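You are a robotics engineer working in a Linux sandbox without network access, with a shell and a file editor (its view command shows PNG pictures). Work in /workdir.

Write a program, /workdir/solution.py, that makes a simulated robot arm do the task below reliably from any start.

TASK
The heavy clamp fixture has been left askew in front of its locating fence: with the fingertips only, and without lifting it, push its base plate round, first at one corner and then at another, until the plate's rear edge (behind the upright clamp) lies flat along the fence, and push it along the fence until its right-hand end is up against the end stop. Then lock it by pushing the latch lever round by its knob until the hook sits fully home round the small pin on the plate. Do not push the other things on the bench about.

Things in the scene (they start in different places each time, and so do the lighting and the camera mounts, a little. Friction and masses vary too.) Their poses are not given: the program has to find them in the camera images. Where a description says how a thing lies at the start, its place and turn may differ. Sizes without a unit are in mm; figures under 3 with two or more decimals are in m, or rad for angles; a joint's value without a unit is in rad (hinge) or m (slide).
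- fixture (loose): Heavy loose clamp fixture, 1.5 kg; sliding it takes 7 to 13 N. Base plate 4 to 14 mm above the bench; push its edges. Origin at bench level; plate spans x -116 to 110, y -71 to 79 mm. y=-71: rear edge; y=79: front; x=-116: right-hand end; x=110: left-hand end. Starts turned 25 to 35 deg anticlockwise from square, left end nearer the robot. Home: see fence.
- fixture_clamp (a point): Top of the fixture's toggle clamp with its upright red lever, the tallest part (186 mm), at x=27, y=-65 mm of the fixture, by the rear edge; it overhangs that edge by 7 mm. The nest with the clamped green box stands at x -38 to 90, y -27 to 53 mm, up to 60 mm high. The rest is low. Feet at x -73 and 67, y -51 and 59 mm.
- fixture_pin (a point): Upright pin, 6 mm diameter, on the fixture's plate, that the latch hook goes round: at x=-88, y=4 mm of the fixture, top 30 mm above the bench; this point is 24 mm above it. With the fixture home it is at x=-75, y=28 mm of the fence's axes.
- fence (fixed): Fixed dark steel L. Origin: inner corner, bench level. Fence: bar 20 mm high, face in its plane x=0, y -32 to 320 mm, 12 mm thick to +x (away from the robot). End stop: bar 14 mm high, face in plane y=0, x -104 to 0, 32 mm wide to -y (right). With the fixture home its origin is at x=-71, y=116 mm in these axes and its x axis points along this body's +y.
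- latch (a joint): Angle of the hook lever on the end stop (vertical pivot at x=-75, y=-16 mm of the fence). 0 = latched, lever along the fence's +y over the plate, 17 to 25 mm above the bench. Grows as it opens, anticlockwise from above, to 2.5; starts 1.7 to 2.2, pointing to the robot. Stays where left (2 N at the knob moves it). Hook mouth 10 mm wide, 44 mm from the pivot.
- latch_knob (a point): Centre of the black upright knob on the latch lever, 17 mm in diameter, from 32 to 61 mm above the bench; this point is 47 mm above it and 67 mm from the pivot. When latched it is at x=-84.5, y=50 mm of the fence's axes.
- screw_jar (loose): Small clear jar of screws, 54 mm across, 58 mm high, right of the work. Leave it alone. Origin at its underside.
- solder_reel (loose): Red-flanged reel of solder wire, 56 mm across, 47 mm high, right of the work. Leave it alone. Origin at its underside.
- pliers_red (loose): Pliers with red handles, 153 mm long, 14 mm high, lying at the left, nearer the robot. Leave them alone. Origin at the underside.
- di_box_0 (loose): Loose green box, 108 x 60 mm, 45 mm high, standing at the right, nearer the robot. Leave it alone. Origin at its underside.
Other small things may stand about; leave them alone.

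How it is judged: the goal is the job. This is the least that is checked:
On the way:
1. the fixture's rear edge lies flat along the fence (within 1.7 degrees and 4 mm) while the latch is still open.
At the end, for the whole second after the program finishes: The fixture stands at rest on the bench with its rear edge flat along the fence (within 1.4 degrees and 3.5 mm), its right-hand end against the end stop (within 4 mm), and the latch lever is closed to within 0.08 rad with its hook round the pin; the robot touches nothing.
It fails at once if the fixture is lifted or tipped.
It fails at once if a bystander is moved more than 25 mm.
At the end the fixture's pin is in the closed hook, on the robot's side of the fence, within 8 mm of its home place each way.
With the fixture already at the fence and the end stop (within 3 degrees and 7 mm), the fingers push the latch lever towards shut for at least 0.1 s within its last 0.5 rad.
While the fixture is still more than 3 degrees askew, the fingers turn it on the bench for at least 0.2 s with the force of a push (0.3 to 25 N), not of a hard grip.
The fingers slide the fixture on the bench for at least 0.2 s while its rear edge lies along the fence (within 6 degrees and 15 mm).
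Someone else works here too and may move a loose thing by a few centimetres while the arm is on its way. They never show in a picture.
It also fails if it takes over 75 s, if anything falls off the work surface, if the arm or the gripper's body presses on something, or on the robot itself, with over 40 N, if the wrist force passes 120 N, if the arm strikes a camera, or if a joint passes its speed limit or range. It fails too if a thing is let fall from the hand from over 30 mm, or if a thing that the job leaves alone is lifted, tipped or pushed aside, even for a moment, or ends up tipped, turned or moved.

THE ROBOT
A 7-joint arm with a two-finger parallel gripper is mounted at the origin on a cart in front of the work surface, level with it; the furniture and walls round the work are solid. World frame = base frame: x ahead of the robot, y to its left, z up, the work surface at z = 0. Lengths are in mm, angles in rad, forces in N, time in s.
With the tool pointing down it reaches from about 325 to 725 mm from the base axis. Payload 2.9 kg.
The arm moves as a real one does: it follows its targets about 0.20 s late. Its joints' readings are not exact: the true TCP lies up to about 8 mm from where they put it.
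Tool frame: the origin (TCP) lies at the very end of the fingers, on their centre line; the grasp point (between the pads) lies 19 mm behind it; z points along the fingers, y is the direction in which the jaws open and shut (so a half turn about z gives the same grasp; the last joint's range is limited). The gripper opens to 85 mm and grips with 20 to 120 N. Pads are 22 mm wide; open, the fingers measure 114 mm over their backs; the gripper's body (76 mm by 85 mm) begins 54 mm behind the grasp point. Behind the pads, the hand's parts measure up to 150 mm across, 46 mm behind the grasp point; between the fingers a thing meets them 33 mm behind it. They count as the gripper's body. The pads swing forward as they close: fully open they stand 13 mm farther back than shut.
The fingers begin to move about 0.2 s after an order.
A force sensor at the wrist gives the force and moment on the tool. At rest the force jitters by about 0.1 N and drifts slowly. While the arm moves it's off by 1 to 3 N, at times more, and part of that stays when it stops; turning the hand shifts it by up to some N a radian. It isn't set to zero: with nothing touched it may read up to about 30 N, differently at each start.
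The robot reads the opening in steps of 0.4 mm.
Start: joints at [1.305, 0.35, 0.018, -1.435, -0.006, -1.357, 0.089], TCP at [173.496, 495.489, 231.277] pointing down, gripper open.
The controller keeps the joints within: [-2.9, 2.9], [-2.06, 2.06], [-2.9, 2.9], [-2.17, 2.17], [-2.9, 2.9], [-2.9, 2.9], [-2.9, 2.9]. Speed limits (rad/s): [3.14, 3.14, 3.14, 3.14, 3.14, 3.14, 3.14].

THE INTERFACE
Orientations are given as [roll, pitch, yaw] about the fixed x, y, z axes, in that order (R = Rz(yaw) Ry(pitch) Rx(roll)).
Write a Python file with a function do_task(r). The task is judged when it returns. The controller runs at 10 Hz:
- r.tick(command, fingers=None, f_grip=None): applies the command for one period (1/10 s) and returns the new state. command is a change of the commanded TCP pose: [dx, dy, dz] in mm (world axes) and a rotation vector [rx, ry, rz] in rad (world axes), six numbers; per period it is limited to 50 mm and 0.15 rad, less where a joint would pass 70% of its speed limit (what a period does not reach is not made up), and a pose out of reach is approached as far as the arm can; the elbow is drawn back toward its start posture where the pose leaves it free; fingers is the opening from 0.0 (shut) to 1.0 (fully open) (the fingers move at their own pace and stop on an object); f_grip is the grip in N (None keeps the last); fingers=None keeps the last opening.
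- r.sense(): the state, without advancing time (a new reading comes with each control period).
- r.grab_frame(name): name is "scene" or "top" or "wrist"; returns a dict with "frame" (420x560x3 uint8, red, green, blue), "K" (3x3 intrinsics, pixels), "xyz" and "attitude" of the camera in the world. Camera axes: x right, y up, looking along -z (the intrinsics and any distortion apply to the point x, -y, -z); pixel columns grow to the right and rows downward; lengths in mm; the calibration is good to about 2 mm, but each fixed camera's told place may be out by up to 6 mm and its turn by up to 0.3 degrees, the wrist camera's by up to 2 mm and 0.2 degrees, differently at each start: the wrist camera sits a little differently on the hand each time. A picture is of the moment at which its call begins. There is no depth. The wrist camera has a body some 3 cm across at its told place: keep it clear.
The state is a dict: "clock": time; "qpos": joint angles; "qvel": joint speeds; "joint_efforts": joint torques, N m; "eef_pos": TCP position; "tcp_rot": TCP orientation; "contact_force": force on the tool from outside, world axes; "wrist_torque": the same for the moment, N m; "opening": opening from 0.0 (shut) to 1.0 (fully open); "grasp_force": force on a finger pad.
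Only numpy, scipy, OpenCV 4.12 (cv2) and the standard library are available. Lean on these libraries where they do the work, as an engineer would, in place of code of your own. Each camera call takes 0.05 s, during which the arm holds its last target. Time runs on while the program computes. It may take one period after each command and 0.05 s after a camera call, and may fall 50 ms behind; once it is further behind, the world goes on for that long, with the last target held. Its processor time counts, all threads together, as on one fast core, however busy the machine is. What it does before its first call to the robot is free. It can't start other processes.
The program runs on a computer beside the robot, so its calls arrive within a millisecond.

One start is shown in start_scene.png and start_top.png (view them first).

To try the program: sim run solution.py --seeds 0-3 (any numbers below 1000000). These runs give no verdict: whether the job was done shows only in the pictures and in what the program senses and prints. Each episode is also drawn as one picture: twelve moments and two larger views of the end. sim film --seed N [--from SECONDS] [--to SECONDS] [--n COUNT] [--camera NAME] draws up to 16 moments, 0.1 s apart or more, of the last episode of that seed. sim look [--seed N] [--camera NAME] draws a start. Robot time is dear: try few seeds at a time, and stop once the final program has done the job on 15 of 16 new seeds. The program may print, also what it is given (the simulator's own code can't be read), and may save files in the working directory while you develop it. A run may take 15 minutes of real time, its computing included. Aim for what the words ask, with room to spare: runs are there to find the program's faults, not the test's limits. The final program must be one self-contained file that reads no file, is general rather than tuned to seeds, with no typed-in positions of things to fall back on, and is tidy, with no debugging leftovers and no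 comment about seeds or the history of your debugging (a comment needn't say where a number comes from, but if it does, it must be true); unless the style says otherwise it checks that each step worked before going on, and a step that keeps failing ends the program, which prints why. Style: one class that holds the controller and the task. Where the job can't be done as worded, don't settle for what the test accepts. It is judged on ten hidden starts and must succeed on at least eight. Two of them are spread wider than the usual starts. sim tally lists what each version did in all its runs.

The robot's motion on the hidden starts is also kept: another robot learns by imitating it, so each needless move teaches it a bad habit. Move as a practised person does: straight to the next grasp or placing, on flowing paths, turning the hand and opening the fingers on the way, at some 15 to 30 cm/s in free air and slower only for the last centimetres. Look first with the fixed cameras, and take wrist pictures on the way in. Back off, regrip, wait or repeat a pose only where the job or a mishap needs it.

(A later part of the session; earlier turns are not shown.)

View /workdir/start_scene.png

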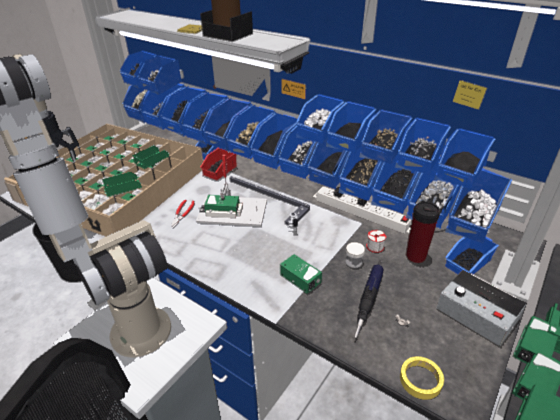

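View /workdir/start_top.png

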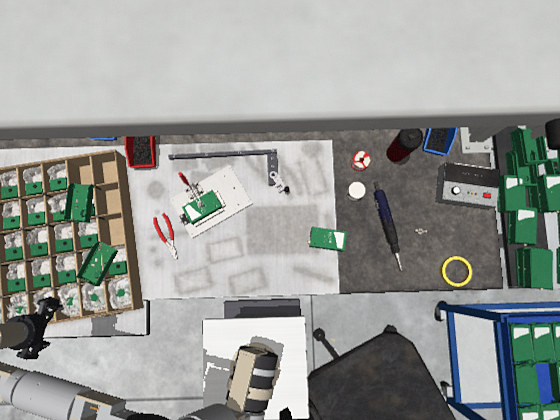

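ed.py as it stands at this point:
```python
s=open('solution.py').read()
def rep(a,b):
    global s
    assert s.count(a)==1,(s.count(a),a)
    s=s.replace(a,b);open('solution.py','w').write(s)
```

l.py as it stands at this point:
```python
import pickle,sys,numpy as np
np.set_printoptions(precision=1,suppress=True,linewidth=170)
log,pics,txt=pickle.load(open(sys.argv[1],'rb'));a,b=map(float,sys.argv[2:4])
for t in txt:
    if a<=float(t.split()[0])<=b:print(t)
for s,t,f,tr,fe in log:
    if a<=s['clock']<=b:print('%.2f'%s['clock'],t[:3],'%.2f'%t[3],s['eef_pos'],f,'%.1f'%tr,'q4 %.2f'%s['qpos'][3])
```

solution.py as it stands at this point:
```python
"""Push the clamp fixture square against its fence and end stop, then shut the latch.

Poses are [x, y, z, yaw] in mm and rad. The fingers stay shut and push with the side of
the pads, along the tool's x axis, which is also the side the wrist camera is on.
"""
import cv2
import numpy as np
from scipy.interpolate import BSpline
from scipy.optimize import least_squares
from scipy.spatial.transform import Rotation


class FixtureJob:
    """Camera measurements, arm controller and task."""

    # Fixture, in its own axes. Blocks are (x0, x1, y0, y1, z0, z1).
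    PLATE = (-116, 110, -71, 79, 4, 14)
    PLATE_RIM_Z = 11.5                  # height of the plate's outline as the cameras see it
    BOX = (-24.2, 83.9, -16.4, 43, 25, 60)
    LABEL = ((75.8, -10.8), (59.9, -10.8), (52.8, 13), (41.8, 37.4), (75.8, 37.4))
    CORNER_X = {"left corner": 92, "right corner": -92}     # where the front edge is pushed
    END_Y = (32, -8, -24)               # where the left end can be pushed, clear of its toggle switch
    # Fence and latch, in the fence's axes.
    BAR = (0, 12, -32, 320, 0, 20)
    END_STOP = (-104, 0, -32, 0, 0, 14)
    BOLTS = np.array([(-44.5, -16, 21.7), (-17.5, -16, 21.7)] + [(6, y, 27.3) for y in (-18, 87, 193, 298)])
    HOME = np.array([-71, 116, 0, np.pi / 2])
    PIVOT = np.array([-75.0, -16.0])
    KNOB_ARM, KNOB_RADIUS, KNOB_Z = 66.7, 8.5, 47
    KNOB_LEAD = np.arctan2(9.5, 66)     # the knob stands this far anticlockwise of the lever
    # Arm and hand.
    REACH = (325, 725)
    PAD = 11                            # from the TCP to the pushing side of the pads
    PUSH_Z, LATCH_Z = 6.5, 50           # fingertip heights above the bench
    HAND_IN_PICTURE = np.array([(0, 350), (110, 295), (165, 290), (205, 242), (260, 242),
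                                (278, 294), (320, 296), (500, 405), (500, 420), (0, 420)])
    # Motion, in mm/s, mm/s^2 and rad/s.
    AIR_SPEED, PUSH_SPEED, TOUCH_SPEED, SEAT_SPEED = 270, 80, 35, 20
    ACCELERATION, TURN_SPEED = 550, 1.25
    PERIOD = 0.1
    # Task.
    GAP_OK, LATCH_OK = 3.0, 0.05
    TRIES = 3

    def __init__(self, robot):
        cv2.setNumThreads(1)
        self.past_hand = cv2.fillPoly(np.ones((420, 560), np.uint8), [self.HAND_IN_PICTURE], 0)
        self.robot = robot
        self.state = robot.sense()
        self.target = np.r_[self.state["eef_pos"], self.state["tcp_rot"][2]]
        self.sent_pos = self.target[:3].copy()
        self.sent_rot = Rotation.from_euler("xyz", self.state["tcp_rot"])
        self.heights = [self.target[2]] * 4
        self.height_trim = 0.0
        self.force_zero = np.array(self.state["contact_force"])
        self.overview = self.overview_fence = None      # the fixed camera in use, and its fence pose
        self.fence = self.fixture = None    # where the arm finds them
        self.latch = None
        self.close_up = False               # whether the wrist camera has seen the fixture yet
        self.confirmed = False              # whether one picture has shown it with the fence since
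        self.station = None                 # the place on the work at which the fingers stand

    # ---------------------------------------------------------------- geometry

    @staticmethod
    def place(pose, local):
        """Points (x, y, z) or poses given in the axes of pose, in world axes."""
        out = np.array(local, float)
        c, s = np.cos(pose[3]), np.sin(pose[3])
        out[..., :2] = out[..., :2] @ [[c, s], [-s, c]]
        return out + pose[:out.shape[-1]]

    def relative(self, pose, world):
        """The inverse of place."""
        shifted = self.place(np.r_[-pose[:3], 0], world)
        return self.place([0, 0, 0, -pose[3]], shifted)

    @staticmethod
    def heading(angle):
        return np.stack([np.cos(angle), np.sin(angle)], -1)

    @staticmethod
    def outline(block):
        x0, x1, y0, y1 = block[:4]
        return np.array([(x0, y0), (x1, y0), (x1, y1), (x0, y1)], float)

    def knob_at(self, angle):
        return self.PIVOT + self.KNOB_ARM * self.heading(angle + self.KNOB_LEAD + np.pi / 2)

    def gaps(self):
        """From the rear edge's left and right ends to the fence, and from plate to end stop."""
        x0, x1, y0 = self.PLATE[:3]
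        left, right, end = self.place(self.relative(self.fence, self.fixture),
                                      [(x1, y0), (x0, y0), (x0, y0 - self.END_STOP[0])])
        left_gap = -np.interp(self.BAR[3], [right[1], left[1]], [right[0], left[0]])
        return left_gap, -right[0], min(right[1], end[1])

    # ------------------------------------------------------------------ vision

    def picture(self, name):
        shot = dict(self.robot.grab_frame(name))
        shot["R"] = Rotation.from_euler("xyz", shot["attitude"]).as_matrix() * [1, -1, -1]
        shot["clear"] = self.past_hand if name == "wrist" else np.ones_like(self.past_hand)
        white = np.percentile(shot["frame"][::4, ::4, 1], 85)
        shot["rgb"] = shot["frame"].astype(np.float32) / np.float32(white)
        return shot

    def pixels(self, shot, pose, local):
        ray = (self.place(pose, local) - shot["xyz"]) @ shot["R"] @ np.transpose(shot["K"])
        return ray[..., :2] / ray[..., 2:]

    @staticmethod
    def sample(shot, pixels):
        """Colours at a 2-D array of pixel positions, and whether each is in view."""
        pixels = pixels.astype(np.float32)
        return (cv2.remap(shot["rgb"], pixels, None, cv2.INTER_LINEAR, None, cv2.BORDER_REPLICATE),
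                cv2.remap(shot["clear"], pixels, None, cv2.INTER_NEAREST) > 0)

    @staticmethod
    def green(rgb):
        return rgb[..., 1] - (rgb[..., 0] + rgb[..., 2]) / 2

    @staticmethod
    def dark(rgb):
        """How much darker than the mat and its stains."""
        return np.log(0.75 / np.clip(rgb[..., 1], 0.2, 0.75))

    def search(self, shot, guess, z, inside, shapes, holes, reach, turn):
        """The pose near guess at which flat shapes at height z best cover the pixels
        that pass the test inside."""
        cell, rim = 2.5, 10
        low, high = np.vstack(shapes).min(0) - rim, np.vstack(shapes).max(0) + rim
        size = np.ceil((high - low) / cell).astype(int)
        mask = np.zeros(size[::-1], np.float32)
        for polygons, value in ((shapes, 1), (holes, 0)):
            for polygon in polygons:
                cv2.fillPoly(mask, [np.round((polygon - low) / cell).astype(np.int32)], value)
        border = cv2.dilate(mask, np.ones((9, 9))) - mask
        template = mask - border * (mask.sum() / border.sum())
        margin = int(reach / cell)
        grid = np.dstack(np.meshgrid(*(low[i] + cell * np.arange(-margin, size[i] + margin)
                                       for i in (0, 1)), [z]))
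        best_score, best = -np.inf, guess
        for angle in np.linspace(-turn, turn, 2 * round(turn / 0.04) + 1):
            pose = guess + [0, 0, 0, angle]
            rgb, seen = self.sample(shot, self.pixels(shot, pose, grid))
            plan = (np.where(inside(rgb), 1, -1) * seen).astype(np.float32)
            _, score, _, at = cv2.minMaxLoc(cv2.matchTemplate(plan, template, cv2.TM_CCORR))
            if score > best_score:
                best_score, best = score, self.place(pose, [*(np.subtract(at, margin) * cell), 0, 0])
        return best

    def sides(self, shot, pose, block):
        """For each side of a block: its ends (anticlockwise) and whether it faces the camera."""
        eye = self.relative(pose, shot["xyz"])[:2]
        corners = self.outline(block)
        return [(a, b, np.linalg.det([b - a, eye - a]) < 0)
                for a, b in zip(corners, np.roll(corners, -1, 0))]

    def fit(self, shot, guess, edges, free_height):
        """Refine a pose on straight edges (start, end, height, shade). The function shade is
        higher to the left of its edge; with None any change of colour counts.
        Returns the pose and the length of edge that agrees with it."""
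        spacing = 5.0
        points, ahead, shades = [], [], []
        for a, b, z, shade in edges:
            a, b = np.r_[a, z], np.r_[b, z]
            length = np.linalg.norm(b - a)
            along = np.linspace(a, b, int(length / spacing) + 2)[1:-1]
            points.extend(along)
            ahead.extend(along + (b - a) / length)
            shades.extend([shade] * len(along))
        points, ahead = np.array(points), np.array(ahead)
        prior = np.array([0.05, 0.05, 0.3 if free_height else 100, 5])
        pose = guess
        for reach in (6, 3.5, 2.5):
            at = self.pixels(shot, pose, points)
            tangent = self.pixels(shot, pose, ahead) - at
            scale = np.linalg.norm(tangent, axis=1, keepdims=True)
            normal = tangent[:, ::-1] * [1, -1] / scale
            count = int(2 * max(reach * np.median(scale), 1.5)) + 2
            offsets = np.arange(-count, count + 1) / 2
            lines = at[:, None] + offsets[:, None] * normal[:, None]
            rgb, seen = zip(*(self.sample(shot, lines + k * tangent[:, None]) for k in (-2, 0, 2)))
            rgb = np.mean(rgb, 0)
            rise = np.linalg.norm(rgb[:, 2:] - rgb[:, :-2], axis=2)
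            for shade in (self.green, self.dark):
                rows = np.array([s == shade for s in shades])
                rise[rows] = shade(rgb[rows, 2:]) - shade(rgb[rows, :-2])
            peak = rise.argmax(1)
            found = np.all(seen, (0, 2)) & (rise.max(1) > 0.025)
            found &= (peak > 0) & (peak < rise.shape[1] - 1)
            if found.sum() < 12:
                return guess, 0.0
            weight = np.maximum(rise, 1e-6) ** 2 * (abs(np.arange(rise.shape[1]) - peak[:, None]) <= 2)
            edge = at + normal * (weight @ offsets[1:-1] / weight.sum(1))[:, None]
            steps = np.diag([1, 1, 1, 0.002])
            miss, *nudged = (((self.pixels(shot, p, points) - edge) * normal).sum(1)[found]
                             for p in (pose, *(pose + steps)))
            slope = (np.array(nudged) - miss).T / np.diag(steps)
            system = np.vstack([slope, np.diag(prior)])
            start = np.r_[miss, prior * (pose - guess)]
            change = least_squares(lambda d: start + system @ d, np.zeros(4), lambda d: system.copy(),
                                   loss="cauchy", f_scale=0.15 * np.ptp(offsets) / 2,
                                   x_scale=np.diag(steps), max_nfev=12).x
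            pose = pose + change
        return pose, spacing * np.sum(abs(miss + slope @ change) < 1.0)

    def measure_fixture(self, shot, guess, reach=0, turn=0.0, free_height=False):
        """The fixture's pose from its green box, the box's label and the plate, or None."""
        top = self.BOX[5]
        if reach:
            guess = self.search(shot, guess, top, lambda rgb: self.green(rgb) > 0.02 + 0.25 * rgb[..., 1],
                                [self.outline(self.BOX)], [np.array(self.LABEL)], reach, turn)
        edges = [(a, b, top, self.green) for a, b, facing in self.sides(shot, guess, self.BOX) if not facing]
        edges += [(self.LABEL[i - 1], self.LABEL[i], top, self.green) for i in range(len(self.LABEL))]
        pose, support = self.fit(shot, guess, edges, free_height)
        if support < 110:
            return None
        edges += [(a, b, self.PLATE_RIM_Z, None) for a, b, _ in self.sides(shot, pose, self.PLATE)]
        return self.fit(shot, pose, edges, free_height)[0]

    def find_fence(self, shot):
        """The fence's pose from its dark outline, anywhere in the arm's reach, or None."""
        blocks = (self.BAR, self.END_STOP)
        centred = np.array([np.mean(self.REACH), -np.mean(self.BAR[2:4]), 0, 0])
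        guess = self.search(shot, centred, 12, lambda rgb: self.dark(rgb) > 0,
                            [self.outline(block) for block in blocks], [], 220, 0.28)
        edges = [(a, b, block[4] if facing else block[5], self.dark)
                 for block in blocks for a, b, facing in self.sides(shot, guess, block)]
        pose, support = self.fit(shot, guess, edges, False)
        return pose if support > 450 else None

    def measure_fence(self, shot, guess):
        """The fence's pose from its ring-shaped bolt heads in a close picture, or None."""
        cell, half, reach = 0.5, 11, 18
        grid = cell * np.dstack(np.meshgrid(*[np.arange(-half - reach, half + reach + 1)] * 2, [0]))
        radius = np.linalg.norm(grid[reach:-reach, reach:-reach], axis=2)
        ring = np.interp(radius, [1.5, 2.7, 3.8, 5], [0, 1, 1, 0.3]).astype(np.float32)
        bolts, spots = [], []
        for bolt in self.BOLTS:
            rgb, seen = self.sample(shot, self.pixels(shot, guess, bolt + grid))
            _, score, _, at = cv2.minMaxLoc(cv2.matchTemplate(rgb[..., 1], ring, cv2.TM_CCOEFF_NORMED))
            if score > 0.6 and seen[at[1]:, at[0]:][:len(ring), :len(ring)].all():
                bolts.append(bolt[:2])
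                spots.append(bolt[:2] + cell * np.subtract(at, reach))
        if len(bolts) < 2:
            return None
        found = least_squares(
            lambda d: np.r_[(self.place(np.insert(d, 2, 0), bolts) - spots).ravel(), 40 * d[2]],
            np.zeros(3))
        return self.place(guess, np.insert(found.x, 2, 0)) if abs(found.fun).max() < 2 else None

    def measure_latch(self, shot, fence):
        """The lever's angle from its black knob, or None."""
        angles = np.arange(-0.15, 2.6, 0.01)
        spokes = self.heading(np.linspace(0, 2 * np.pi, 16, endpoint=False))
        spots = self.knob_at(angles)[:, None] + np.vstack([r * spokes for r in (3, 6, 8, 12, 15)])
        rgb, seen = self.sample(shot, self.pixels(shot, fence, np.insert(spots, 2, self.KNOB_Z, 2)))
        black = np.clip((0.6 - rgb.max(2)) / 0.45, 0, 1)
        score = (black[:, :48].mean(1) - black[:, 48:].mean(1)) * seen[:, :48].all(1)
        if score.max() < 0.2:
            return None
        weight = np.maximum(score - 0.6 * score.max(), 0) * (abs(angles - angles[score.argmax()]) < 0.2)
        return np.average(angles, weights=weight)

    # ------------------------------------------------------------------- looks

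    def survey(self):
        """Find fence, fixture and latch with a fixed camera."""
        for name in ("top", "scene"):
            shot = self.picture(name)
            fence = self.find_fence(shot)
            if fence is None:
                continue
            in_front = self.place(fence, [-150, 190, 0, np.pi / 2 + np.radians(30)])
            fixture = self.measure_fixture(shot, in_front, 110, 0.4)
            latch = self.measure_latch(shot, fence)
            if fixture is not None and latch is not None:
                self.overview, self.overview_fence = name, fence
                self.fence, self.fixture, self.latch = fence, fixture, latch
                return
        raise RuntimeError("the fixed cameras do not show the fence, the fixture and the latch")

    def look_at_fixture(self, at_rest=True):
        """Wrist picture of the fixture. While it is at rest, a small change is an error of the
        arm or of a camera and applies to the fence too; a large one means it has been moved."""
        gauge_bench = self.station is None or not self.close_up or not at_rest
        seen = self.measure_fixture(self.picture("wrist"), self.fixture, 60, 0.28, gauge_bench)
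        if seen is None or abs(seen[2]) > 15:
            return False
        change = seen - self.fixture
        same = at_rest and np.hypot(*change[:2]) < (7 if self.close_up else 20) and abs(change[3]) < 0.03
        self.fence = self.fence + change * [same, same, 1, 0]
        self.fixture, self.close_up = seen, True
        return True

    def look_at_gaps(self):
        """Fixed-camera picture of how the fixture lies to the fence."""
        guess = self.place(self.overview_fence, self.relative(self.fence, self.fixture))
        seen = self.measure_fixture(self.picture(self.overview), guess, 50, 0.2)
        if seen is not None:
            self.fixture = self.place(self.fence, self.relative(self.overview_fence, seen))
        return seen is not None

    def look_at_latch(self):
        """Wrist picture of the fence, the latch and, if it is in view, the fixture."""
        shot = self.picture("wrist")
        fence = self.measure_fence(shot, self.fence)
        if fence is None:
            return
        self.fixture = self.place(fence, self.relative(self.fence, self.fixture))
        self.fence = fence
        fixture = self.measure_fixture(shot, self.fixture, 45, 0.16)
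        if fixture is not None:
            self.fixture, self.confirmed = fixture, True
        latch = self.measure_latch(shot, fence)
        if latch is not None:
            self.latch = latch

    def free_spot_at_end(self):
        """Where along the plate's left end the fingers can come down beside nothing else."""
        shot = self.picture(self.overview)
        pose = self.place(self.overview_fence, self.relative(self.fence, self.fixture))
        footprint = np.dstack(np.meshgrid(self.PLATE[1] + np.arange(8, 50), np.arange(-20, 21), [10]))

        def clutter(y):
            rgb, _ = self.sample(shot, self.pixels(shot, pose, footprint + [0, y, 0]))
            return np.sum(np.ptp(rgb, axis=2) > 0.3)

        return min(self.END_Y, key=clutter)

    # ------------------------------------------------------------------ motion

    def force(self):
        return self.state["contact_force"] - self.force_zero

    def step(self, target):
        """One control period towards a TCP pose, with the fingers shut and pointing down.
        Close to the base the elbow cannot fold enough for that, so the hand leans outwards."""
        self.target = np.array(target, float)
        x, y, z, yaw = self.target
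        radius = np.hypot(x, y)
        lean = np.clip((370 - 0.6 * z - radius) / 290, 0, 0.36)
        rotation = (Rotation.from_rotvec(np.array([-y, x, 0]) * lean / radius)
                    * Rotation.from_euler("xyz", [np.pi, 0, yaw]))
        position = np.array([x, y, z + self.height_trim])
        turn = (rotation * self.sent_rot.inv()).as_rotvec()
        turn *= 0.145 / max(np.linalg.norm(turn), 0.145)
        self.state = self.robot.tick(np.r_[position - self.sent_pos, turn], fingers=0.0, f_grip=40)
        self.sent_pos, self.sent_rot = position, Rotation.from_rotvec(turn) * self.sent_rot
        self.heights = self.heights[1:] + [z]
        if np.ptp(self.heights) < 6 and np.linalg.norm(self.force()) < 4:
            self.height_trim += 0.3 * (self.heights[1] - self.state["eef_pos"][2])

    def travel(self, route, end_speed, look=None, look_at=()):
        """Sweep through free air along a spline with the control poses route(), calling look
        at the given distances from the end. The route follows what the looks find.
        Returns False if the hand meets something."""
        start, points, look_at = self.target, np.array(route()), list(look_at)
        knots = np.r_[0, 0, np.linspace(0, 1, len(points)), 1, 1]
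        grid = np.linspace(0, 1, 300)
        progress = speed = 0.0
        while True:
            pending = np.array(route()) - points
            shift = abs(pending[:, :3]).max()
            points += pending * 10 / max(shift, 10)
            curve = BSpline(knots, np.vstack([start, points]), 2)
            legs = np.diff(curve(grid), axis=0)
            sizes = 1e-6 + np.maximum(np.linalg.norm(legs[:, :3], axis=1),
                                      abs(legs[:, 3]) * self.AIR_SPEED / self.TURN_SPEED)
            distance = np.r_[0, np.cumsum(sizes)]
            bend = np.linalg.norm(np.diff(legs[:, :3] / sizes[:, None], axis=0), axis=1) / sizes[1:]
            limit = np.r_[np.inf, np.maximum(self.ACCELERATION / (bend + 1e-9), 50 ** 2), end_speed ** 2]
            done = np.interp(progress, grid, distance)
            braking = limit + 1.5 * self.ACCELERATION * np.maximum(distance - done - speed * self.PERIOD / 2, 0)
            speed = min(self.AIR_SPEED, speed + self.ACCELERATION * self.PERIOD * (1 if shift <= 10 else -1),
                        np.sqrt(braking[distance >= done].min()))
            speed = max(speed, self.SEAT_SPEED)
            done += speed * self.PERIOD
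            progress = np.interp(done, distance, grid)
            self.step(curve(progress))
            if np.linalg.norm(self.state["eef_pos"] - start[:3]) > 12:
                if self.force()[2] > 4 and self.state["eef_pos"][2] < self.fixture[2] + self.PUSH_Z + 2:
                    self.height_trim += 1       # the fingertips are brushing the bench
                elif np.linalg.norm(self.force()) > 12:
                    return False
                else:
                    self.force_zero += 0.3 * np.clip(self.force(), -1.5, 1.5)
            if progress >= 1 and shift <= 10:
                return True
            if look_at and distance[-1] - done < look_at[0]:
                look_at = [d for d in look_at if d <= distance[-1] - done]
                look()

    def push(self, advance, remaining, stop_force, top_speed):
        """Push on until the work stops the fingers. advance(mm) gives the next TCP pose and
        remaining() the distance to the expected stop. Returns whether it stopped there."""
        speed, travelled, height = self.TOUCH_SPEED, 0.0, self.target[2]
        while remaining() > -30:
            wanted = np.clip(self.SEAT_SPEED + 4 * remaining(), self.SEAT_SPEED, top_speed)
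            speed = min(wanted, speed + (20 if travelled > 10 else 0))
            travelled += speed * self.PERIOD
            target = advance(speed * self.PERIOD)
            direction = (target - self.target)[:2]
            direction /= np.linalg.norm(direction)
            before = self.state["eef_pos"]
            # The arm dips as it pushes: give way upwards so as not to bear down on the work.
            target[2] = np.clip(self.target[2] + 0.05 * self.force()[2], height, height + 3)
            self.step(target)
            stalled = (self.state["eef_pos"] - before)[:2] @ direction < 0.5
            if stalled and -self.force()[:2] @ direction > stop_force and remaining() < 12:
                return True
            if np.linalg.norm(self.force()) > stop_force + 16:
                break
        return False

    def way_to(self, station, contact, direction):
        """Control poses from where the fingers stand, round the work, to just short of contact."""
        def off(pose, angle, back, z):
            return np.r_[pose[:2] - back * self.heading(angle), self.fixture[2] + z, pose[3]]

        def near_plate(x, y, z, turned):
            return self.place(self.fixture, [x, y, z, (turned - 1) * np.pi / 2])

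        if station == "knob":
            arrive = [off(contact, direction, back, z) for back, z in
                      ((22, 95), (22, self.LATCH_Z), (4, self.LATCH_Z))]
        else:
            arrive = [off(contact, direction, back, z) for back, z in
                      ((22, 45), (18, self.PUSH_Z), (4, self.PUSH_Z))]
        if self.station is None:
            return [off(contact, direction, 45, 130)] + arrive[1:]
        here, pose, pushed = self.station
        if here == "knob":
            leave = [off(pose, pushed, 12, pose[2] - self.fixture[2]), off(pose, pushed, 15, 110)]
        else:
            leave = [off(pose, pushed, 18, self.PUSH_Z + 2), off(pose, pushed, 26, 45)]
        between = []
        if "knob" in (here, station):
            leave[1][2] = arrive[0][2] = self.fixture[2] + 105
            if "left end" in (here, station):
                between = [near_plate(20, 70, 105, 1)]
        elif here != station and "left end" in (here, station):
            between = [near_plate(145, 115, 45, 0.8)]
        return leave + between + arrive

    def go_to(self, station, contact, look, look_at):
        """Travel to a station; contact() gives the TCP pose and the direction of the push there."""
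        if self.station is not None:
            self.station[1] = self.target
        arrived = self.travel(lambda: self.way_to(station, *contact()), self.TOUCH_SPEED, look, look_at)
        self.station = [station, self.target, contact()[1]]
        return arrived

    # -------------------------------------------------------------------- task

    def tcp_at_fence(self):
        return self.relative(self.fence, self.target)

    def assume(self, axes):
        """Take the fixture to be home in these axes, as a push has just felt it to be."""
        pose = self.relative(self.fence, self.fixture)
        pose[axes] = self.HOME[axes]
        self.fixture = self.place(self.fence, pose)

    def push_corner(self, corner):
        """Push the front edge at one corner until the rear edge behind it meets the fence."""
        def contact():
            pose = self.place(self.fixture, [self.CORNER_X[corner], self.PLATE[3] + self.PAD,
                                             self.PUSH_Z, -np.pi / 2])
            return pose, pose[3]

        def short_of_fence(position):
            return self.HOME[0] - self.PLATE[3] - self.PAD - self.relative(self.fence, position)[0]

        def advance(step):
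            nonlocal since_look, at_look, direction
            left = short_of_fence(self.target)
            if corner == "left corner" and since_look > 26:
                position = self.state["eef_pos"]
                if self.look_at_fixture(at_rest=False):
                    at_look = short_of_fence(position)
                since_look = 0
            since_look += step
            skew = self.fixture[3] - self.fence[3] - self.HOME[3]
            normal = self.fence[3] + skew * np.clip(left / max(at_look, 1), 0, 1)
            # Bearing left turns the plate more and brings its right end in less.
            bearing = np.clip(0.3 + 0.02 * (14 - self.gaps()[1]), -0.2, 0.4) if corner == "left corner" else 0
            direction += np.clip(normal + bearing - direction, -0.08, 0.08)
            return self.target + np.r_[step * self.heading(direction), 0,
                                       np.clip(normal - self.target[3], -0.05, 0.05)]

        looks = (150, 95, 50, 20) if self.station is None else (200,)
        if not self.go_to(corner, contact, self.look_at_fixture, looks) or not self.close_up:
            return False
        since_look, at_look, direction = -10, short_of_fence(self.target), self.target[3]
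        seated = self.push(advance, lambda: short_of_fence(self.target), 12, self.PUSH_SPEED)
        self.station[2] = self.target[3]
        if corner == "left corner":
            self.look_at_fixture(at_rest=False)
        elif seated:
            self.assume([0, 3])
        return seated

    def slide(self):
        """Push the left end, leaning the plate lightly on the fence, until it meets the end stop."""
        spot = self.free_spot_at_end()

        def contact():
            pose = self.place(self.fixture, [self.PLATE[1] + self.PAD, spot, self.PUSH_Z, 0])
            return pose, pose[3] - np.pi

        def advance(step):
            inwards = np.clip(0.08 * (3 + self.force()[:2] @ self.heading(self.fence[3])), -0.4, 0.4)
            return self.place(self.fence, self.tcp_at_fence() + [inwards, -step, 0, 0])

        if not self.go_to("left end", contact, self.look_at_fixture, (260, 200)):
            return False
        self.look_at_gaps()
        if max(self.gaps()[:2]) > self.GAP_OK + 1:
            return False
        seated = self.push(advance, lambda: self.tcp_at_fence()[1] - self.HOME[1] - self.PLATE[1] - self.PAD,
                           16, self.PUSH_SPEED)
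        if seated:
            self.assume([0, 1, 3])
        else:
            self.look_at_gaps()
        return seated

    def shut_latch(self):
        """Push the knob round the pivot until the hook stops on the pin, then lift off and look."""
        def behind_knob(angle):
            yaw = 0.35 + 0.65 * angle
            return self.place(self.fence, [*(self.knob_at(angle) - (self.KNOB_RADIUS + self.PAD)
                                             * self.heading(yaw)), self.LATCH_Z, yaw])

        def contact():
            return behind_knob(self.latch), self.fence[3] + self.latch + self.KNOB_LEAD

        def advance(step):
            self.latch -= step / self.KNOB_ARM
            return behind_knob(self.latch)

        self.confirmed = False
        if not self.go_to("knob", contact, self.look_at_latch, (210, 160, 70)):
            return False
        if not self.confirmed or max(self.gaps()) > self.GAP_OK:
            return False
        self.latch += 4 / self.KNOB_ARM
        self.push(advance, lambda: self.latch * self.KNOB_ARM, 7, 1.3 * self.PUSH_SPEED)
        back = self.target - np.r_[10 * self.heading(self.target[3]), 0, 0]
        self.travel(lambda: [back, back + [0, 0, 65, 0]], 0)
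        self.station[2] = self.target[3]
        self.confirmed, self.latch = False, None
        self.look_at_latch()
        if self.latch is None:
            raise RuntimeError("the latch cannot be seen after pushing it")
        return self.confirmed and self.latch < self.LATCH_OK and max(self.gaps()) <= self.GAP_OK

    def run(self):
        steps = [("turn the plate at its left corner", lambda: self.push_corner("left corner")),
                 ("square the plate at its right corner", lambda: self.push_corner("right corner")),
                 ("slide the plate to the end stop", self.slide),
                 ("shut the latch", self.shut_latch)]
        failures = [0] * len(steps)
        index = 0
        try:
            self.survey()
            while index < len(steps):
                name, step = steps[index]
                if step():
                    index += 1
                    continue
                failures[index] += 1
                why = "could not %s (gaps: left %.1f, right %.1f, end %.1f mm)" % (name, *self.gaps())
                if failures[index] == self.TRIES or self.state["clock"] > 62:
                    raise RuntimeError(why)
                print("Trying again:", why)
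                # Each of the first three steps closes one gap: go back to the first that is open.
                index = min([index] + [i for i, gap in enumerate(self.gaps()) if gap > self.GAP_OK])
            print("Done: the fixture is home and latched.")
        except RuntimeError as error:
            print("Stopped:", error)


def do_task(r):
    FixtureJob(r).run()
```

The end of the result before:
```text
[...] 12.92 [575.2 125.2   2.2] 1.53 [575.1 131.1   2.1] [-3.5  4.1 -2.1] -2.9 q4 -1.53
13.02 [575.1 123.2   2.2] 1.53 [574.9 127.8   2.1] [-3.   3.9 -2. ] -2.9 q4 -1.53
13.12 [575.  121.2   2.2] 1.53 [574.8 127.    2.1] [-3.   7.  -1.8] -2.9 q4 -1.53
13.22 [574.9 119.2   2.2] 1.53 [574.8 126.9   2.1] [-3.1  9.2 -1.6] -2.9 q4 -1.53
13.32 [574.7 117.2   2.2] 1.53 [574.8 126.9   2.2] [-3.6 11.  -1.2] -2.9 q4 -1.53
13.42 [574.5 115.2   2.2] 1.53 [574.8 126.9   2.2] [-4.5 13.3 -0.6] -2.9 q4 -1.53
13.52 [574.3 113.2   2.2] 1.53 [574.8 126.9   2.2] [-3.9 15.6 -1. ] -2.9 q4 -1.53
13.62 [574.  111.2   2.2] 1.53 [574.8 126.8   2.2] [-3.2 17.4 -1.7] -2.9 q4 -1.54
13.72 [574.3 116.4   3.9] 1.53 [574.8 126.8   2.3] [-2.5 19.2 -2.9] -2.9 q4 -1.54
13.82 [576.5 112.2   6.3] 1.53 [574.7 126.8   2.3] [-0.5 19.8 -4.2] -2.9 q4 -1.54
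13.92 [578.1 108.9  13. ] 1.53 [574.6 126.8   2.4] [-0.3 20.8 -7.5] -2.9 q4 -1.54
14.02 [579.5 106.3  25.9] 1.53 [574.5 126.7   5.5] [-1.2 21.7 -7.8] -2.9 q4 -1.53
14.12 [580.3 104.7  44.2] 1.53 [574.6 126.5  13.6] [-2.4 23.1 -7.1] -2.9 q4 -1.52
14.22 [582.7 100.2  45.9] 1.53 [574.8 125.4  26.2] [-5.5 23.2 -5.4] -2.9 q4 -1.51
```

```bash
cd /workdir; python3 - <<'E'
from ed import rep
rep('''        self.heights = self.heights[1:] + [z]
        if np.ptp(self.heights) < 6 and np.linalg.norm(self.force()) < 4:
            self.height_trim += 0.3 * (self.heights[1] - self.state["eef_pos"][2])
''','')
rep('''        self.heights = [self.target[2]] * 4
        self.height_trim = 0.0
''','''        self.height_trim = 0.0              # makes the height the arm reports match the target
''')
s=open('solution.py').read()
rep(s[s.index("    def push(self"):s.index("    def way_to")],'''    def push(self, advance, remaining, drag, top_speed):
        """Push on until the work stops the fingers. advance(mm) gives the next TCP pose,
        remaining() the distance to the expected stop and drag the force expected on the way.
        Returns whether it stopped there."""
        speed, travelled, height = self.TOUCH_SPEED, 0.0, self.target[2]
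        jammed, seated = drag + 18, False
        while not seated and remaining() > -35 and np.linalg.norm(self.force()) < jammed:
            wanted = np.clip(self.SEAT_SPEED + 4 * remaining(), self.SEAT_SPEED, top_speed)
            speed = min(wanted, speed + (20 if travelled > 10 else 0))
            travelled += speed * self.PERIOD
            target = advance(speed * self.PERIOD)
            direction = (target - self.target)[:2]
            direction /= np.linalg.norm(direction)
            before = self.state["eef_pos"]
            # The arm dips as it pushes: give way upwards so as not to bear down on the work.
            target[2] = np.clip(self.target[2] + 0.05 * self.force()[2], height, height + 3)
            self.step(target)
            resistance = -self.force()[:2] @ direction
            if (self.state["eef_pos"] - before)[:2] @ direction > 0.7:
                drag += 0.2 * (resistance - drag) * (resistance > 1.5)
            else:
                seated = resistance > drag + self.SEAT_FORCE and remaining() < 8
        # The target has run ahead of the stopped fingers: go on from where they are.
        self.target[:2] = self.state["eef_pos"][:2]
        return seated

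''')
rep("self.target), 12, self.PUSH","self.target), 7, self.PUSH")
rep("   16, self.PUSH","   13, self.PUSH")
rep("self.KNOB_ARM, 7, 1.3","self.KNOB_ARM, 2, 1.3")
rep("    GAP_OK, LATCH_OK = 3.0, 0.05\n","    SEAT_FORCE = 5                      # rise in force, in N, that shows a stop has been met\n    GAP_OK, LATCH_OK = 3.0, 0.05\n")
rep('''            since_look += step
''','''            since_look += step
            if np.linalg.norm(self.force()) < 2.5:
                self.height_trim += 0.25 * np.clip(self.target[2] - self.state["eef_pos"][2], -4, 4)
''')
E
cat solution.py dbg_tail.py > dev.py; sim run dev.py --seeds 0;  python3 l.py d/r_276596.pkl 11 30
```

```text
seed 0: ran (20.72 s, 0.07 s of it while the program computed)
  peaks (forces smoothed over 0.04 s; joint_speed as a share of its limit): {'wrist_N': 23.8, 'joint_speed': 0.5}
  printed:
    0.00 survey None fx [541.562  92.853  -0.      2.079] fe [ 671.202 -109.793   -0.      -0.048] gaps [132.6  17.6  80.3] latch 1.954 F [0. 0. 0.] tipz 228.4
    5.62 push True fx [594.575  89.472  -4.266   1.484] fe [ 665.35  -116.749   -4.266   -0.048] gaps [ 5.3 14.2 83.9] latch 1.954 F [-12.5   0.7   5.9] tipz 6.4
    8.42 push True fx [598.111  88.007  -4.304   1.469] fe [ 666.131 -116.637   -4.304   -0.048] gaps [ 0.9 13.1 81.5] latch 1.954 F [-13.6  -1.2  11.1] tipz 5.7
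    8.42 free_spot_at_end 32 fx [604.839  87.684  -4.304   1.523] fe [ 666.131 -116.637   -4.304   -0.048] gaps [-0.  -0.  85.2] latch 1.954 F [-13.6  -1.2  11.1] tipz 5.7
    9.57 look_at_fixture False fx [604.839  87.684  -4.304   1.523] fe [ 666.131 -116.637   -4.304   -0.048] gaps [-0.  -0.  85.2] latch 1.954 F [ 0.1  0.1 -0.2] tipz 40.8
    11.37 look_at_gaps True fx [603.354  93.125  -4.306   1.522] fe [ 665.091 -114.251   -4.306   -0.048] gaps [ 0.5  0.7 88.1] latch 1.954 F [-0.3 -0.1 -0.2] tipz 10.6
    13.42 push True fx [603.354  93.125  -4.306   1.522] fe [ 665.091 -114.251   -4.306   -0.048] gaps [ 0.5  0.7 88.1] latch 1.954 F [-4.  11.7 -2.6] tipz 6.2
    14.92 look_at_latch None fx [598.436   2.334  -4.308   1.516] fe [ 662.813 -114.369   -4.306   -0.052] gaps [-1.1 -0.3 -3. ] latch 1.954 F [-0.2 -0.9 -1. ] tipz 106.1
    15.17 look_at_latch None fx [598.177   3.178  -4.309   1.518] fe [ 662.107 -114.054   -4.306   -0.055] gaps [-0.6 -0.9 -2.5] latch 1.954 F [-0.1  0.9 -0.1] tipz 106.2
    15.62 look_at_latch None fx [598.153   2.768  -4.309   1.516] fe [ 661.88  -114.575   -4.306   -0.056] gaps [-0.6 -0.9 -2.5] latch 1.954 F [ 2.1 -0.3  0.3] tipz 104.2
    18.57 push True fx [598.153   2.768  -4.309   1.516] fe [ 661.88  -114.575   -4.306   -0.056] gaps [-0.6 -0.9 -2.5] latch -0.15 F [-8.7  2.1  6.6] tipz 49.6
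    19.37 look_at_latch None fx [596.484   5.627  -4.31    1.509] fe [ 661.024 -114.62    -4.306   -0.054] gaps [-0.9  0.8  0.1] latch -0.025 F [ 0.7 -0.1 -0.3] tipz 107.0
    Done: the fixture is home and latched.
    d/r_276596.pkl
seed 0 drawn, picture: /workdir/pics/film_20_0.png
1 run
11.37 travel True fx [603.799  90.07   -4.306   1.526] fe [ 665.091 -114.251   -4.306   -0.048] gaps [ 0.3 -0.3 85.1] latch 1.954 F [-0.3 -0.1 -0.2] tipz 10.6
11.37 look_at_gaps True fx [603.354  93.125  -4.306   1.522] fe [ 665.091 -114.251   -4.306   -0.048] gaps [ 0.5  0.7 88.1] latch 1.954 F [-0.3 -0.1 -0.2] tipz 10.6
13.42 push True fx [603.354  93.125  -4.306   1.522] fe [ 665.091 -114.251   -4.306   -0.048] gaps [ 0.5  0.7 88.1] latch 1.954 F [-4.  11.7 -2.6] tipz 6.2
14.92 look_at_latch None fx [598.436   2.334  -4.308   1.516] fe [ 662.813 -114.369   -4.306   -0.052] gaps [-1.1 -0.3 -3. ] latch 1.954 F [-0.2 -0.9 -1. ] tipz 106.1
15.17 look_at_latch None fx [598.177   3.178  -4.309   1.518] fe [ 662.107 -114.054   -4.306   -0.055] gaps [-0.6 -0.9 -2.5] latch 1.954 F [-0.1  0.9 -0.1] tipz 106.2
15.62 look_at_latch None fx [598.153   2.768  -4.309   1.516] fe [ 661.88  -114.575   -4.306   -0.056] gaps [-0.6 -0.9 -2.5] latch 1.954 F [ 2.1 -0.3  0.3] tipz 104.2
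16.37 travel True fx [598.153   2.768  -4.309   1.516] fe [ 661.88  -114.575   -4.306   -0.056] gaps [-0.6 -0.9 -2.5] latch 1.954 F [-0.2 -0.1 -0. ] tipz 54.1
18.57 push True fx [598.153   2.768  -4.309   1.516] fe [ 661.88  -114.575   -4.306   -0.056] gaps [-0.6 -0.9 -2.5] latch -0.15 F [-8.7  2.1  6.6] tipz 49.6
19.37 travel True fx [598.153   2.768  -4.309   1.516] fe [ 661.88  -114.575   -4.306   -0.056] gaps [-0.6 -0.9 -2.5] latch -0.15 F [ 0.7 -0.1 -0.3] tipz 107.0
19.37 look_at_latch None fx [596.484   5.627  -4.31    1.509] fe [ 661.024 -114.62    -4.306   -0.054] gaps [-0.9  0.8  0.1] latch -0.025 F [ 0.7 -0.1 -0.3] tipz 107.0
11.07 [578.  227.4   7. ] 1.53 [573.5 232.6  25.9] [ 0.6  0.3 -0.4] -3.5 q4 -1.44
11.17 [577.7 220.6   2.7] 1.53 [576.8 227.1  16.5] [-1.1 -0.2 -0.8] -3.5 q4 -1.44
11.27 [577.5 216.9   2.2] 1.53 [579.9 224.   10.5] [ 0.1 -0.   0.7] -3.5 q4 -1.44
11.37 [577.5 216.4   2.2] 1.53 [580.9 220.5   6.3] [-0.4 -0.2 -0.3] -3.5 q4 -1.45
11.52 [577.5 212.9   2.2] 1.53 [579.  216.1   3.2] [-0.2  0.1 -0.3] -3.5 q4 -1.45
11.62 [577.6 209.4   2.2] 1.53 [578.5 215.1   2.3] [-0.4  0.6  1.1] -3.5 q4 -1.45
11.72 [577.6 205.9   2.2] 1.53 [577.5 215.2   1.2] [-0.6  0.6  1.6] -3.5 q4 -1.46
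11.82 [577.5 200.4   2.3] 1.53 [577.  215.2   0.7] [1.2 1.1 1.4] -3.5 q4 -1.46
11.92 [577.5 192.9   2.4] 1.53 [575.6 214.4  -0.2] [-0.1  7.5  8.2] -3.5 q4 -1.46
12.02 [577.3 184.9   2.8] 1.53 [575.4 208.8  -0.6] [-1.2  6.7  7.1] -3.5 q4 -1.47
12.12 [577.1 176.9   3.2] 1.53 [575.  200.8  -0.9] [-1.3  6.3  7. ] -3.5 q4 -1.47
12.22 [576.8 168.9   3.5] 1.53 [574.6 193.1  -0.9] [-2.2  6.3  6.8] -3.5 q4 -1.48
12.32 [576.5 160.9   3.9] 1.53 [574.1 185.1  -0.8] [-2.2  6.8  5.3] -3.5 q4 -1.49
12.42 [576.1 152.9   4.1] 1.53 [573.6 176.9  -0.8] [-3.5  7.3  4.8] -3.5 q4 -1.50
12.52 [575.7 144.9   4.4] 1.53 [573.1 168.7  -0.8] [-2.9  7.2  3.9] -3.5 q4 -1.50
12.62 [575.3 136.9   4.6] 1.53 [572.7 160.5  -0.7] [-3.   6.4  3.9] -3.5 q4 -1.51
12.72 [575.  131.1   4.7] 1.53 [572.2 152.2  -0.7] [-2.9  5.   2.1] -3.5 q4 -1.52
12.82 [574.8 127.6   4.8] 1.53 [571.7 144.4  -0.7] [-2.4  4.5  1.2] -3.5 q4 -1.52
12.92 [574.7 125.5   4.9] 1.53 [571.4 138.3  -0.6] [-2.   4.5 -1.8] -3.5 q4 -1.53
13.02 [574.7 123.5   4.8] 1.53 [571.6 131.7   0.1] [-1.2  2.5 -3. ] -3.5 q4 -1.53
13.12 [574.7 121.5   4.7] 1.53 [573.1 127.1   1.8] [-1.7  3.3 -3. ] -3.5 q4 -1.53
13.22 [574.7 119.5   4.5] 1.53 [573.1 127.1   1.9] [-2.8  7.8 -4.4] -3.5 q4 -1.53
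13.32 [574.6 117.5   4.3] 1.53 [573.1 127.1   1.9] [-3.2  9.4 -3.8] -3.5 q4 -1.53
13.42 [573.1 127.    4.1] 1.53 [573.1 127.    1.9] [-4.  11.7 -2.6] -3.5 q4 -1.53
13.52 [573.4 132.3   5.3] 1.53 [573.1 127.    1.9] [-4.1 13.8 -1.9] -3.5 q4 -1.53
13.62 [573.7 138.5  10.9] 1.53 [573.  127.1   2. ] [ 0.7  5.1 -5.5] -3.5 q4 -1.53
13.72 [573.9 143.6  21.7] 1.53 [572.4 127.9   4.8] [-0.5  0.6 -0.8] -3.5 q4 -1.53
13.82 [574.1 147.5  38.9] 1.53 [573.5 130.7  12.8] [-0.5 -0.5 -0.8] -3.5 q4 -1.52
13.92 [574.1 149.2  58.7] 1.53 [575.1 135.1  26. ] [-0.7 -1.1 -0.5] -3.5 q4 -1.50
14.02 [572.9 146.9  73.4] 1.53 [575.1 142.   42.6] [-0.6  0.6  0.9] -3.5 q4 -1.49
14.12 [570.3 140.3  84.9] 1.53 [573.7 147.5  58.9] [0.2 2.4 0.6] -3.5 q4 -1.47
14.22 [566.4 129.9  93. ] 1.53 [572.7 143.8  72.9] [ 1.2 -0.2 -0.2] -3.5 q4 -1.47
14.32 [561.1 115.1  98.3] 1.52 [570.4 138.9  84.7] [-0.8  1.   0.1] -3.5 q4 -1.47
14.42 [553.9  94.5 100.6] 1.52 [568.8 127.4  93.9] [ 0.9  0.  -0. ] -3.5 q4 -1.48
14.52 [546.   68.6 100.7] 1.52 [561.7 109.8  97.9] [0.5 1.2 0.7] -3.5 q4 -1.50
14.62 [540.7  42.2 100.7] 1.53 [553.8  87.6 100.2] [-0.7 -1.  -0.4] -3.5 q4 -1.53
14.72 [537.4  15.4 100.7] 1.53 [547.8  63.  101.3] [-0.2 -1.3 -0.3] -3.5 q4 -1.56
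14.82 [535.5 -11.6 100.7] 1.53 [543.1  37.  101.6] [-0.8  0.9  0.8] -3.5 q4 -1.58
14.92 [534.7 -38.5 100.7] 1.54 [539.9  10.5 101.8] [-0.3 -1.3 -1.5] -3.5 q4 -1.59
15.07 [533.2 -66.9 100.7] 1.54 [536.9 -29.  101.8] [0.  0.7 1. ] -3.5 q4 -1.60
15.17 [534.  -93.9 100.6] 1.54 [534.6 -52.  101.9] [-0.2  1.3 -0.2] -3.5 q4 -1.60
15.32 [ 534.3 -120.2   99.8] 1.55 [532.7 -84.1 103.4] [-0.5 -0.7 -0.8] -3.5 q4 -1.59
15.42 [ 535.1 -144.7   97.8] 1.55 [ 532.7 -104.9  103.3] [ 0.3 -1.   1.5] -3.5 q4 -1.58
15.52 [ 535.8 -164.7   94.5] 1.56 [ 533.6 -125.7  102.2] [-0.6  0.  -0.2] -3.5 q4 -1.56
15.62 [ 536.3 -180.1   89.8] 1.56 [ 534.3 -146.7   99.9] [ 2.6 -0.4  0.5] -3.5 q4 -1.54
15.77 [ 536.3 -190.7   83.6] 1.56 [ 532.8 -176.9   95. ] [ 1.  -0.7 -0.3] -3.5 q4 -1.52
15.87 [ 536.4 -195.2   76.4] 1.56 [ 532.3 -187.4   89.9] [-0.1 -0.1 -0.7] -3.5 q4 -1.51
15.97 [ 536.4 -195.5   68.1] 1.56 [ 535.5 -190.2   82.6] [ 0.1  0.5 -0.5] -3.5 q4 -1.51
16.07 [ 535.  -192.8   54.8] 1.56 [ 537.3 -193.2   75.1] [ 0.3 -0.2  0.1] -3.5 q4 -1.51
16.17 [ 532.4 -187.7   48.1] 1.56 [ 539.1 -196.    66.3] [-0.1 -1.8  0.2] -3.5 q4 -1.51
16.27 [ 529.3 -181.5   45.8] 1.56 [ 536.  -193.    56.2] [ 0.2 -0.2 -0.7] -3.5 q4 -1.53
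16.37 [ 528.3 -179.6   45.7] 1.56 [ 533.1 -187.5   49.8] [-0.2 -0.2 -0. ] -3.5 q4 -1.55
16.47 [ 526.8 -176.5   45.7] 1.57 [ 531.  -181.9   45.6] [-0.7  0.8  0.4] -3.5 q4 -1.56
16.57 [ 524.6 -173.3   45.7] 1.53 [ 529.  -176.9   42.4] [-0.2  1.  -0.3] -3.5 q4 -1.57
16.67 [ 522.6 -170.1   45.7] 1.50 [ 527.2 -174.8   42.4] [ 1.   0.  -0.1] -3.5 q4 -1.58
16.77 [ 519.8 -164.8   45.7] 1.45 [ 524.1 -174.5   43.3] [-0.4 -0.3  0.4] -3.5 q4 -1.59
16.87 [ 516.6 -157.2   45.7] 1.37 [ 521.3 -171.    43.5] [ 0.7 -1.7 -0.7] -3.5 q4 -1.60
16.97 [ 513.9 -147.4   45.7] 1.28 [ 518.1 -165.7   43.5] [-0.9 -2.5 -0.6] -3.5 q4 -1.61
17.07 [ 512.5 -136.3   45.7] 1.18 [ 514.3 -157.8   43.6] [-0.5 -3.3 -0.6] -3.5 q4 -1.63
17.17 [ 512.7 -125.3   45.7] 1.08 [ 511.3 -148.6   43.6] [-2.  -1.3  0.8] -3.5 q4 -1.64
17.27 [ 514.6 -114.5   45.7] 0.98 [ 509.5 -139.6   43.7] [-3.8 -2.   1.6] -3.5 q4 -1.65
17.37 [ 518.1 -104.3   45.8] 0.88 [ 508.9 -128.8   43.7] [-5.6 -1.4 -0.4] -3.5 q4 -1.65
17.47 [523.1 -94.8  45.8] 0.77 [ 511.  -115.6   44.2] [-1.8 -0.5 -3.5] -3.5 q4 -1.65
17.57 [529.4 -86.2  45.7] 0.67 [ 514.  -104.9   44.7] [-4.   2.5 -3.2] -3.5 q4 -1.65
17.67 [536.9 -78.8  45.7] 0.57 [519.5 -95.2  44.8] [-4.1  1.6 -0.8] -3.5 q4 -1.63
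17.77 [545.3 -72.7  45.7] 0.47 [526.2 -86.5  44.9] [-3.3  0.9 -1.1] -3.5 q4 -1.61
17.87 [553.4 -68.5  45.7] 0.38 [534.1 -78.3  45. ] [-1.5  2.  -0.8] -3.5 q4 -1.59
17.97 [558.5 -66.5  45.7] 0.33 [542.9 -70.8  45.1] [ 0.   0.5 -1.3] -3.5 q4 -1.56
18.07 [561.7 -65.5  45.7] 0.29 [549.7 -66.4  45.2] [-0.1  0.1 -1.4] -3.5 q4 -1.54
18.17 [563.6 -65.   45.7] 0.27 [554.4 -64.   45.2] [-0.  -0.7 -1.9] -3.5 q4 -1.53
18.27 [565.5 -64.6  45.7] 0.25 [557.4 -62.8  45.2] [-0.3 -0.1 -2.1] -3.5 q4 -1.52
18.37 [567.4 -64.2  45.7] 0.24 [560.  -62.4  45.6] [-0.3  0.2 -0.4] -3.5 q4 -1.51
18.47 [569.3 -63.8  45.7] 0.22 [563.7 -61.2  45.5] [-0.2  0.3 -1.8] -3.5 q4 -1.50
18.57 [564.2 -61.1  45.7] 0.20 [564.2 -61.1  45.3] [-8.7  2.1  6.6] -3.5 q4 -1.49
18.67 [560.4 -61.8  48.6] 0.20 [564.3 -60.9  45.2] [-11.1   2.    7.7] -3.5 q4 -1.49
18.77 [557.8 -62.4  56.5] 0.20 [564.  -60.6  45.5] [-2.  -0.4 -0.1] -3.5 q4 -1.49
18.87 [555.8 -62.8  70.2] 0.20 [563.1 -60.7  49.6] [ 1.5  0.6 -1. ] -3.5 q4 -1.50
18.97 [554.8 -63.   86.8] 0.20 [561.  -61.3  59.6] [ 1.8 -0.  -1.1] -3.5 q4 -1.51
19.07 [554.5 -63.   98.1] 0.20 [557.1 -62.2  72.6] [ 0.5 -0.8  0.3] -3.5 q4 -1.51
19.17 [554.4 -63.  105.7] 0.20 [553.5 -62.8  84.5] [ 0.9 -0.8  0.7] -3.5 q4 -1.50
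19.27 [554.4 -63.  108.9] 0.20 [553.9 -63.1  95.6] [0.1 0.  0.2] -3.5 q4 -1.50
19.37 [554.4 -63.  110.7] 0.20 [554.2 -63.3 102.7] [ 1.1 -0.2 -0.4] -3.5 q4 -1.49
```

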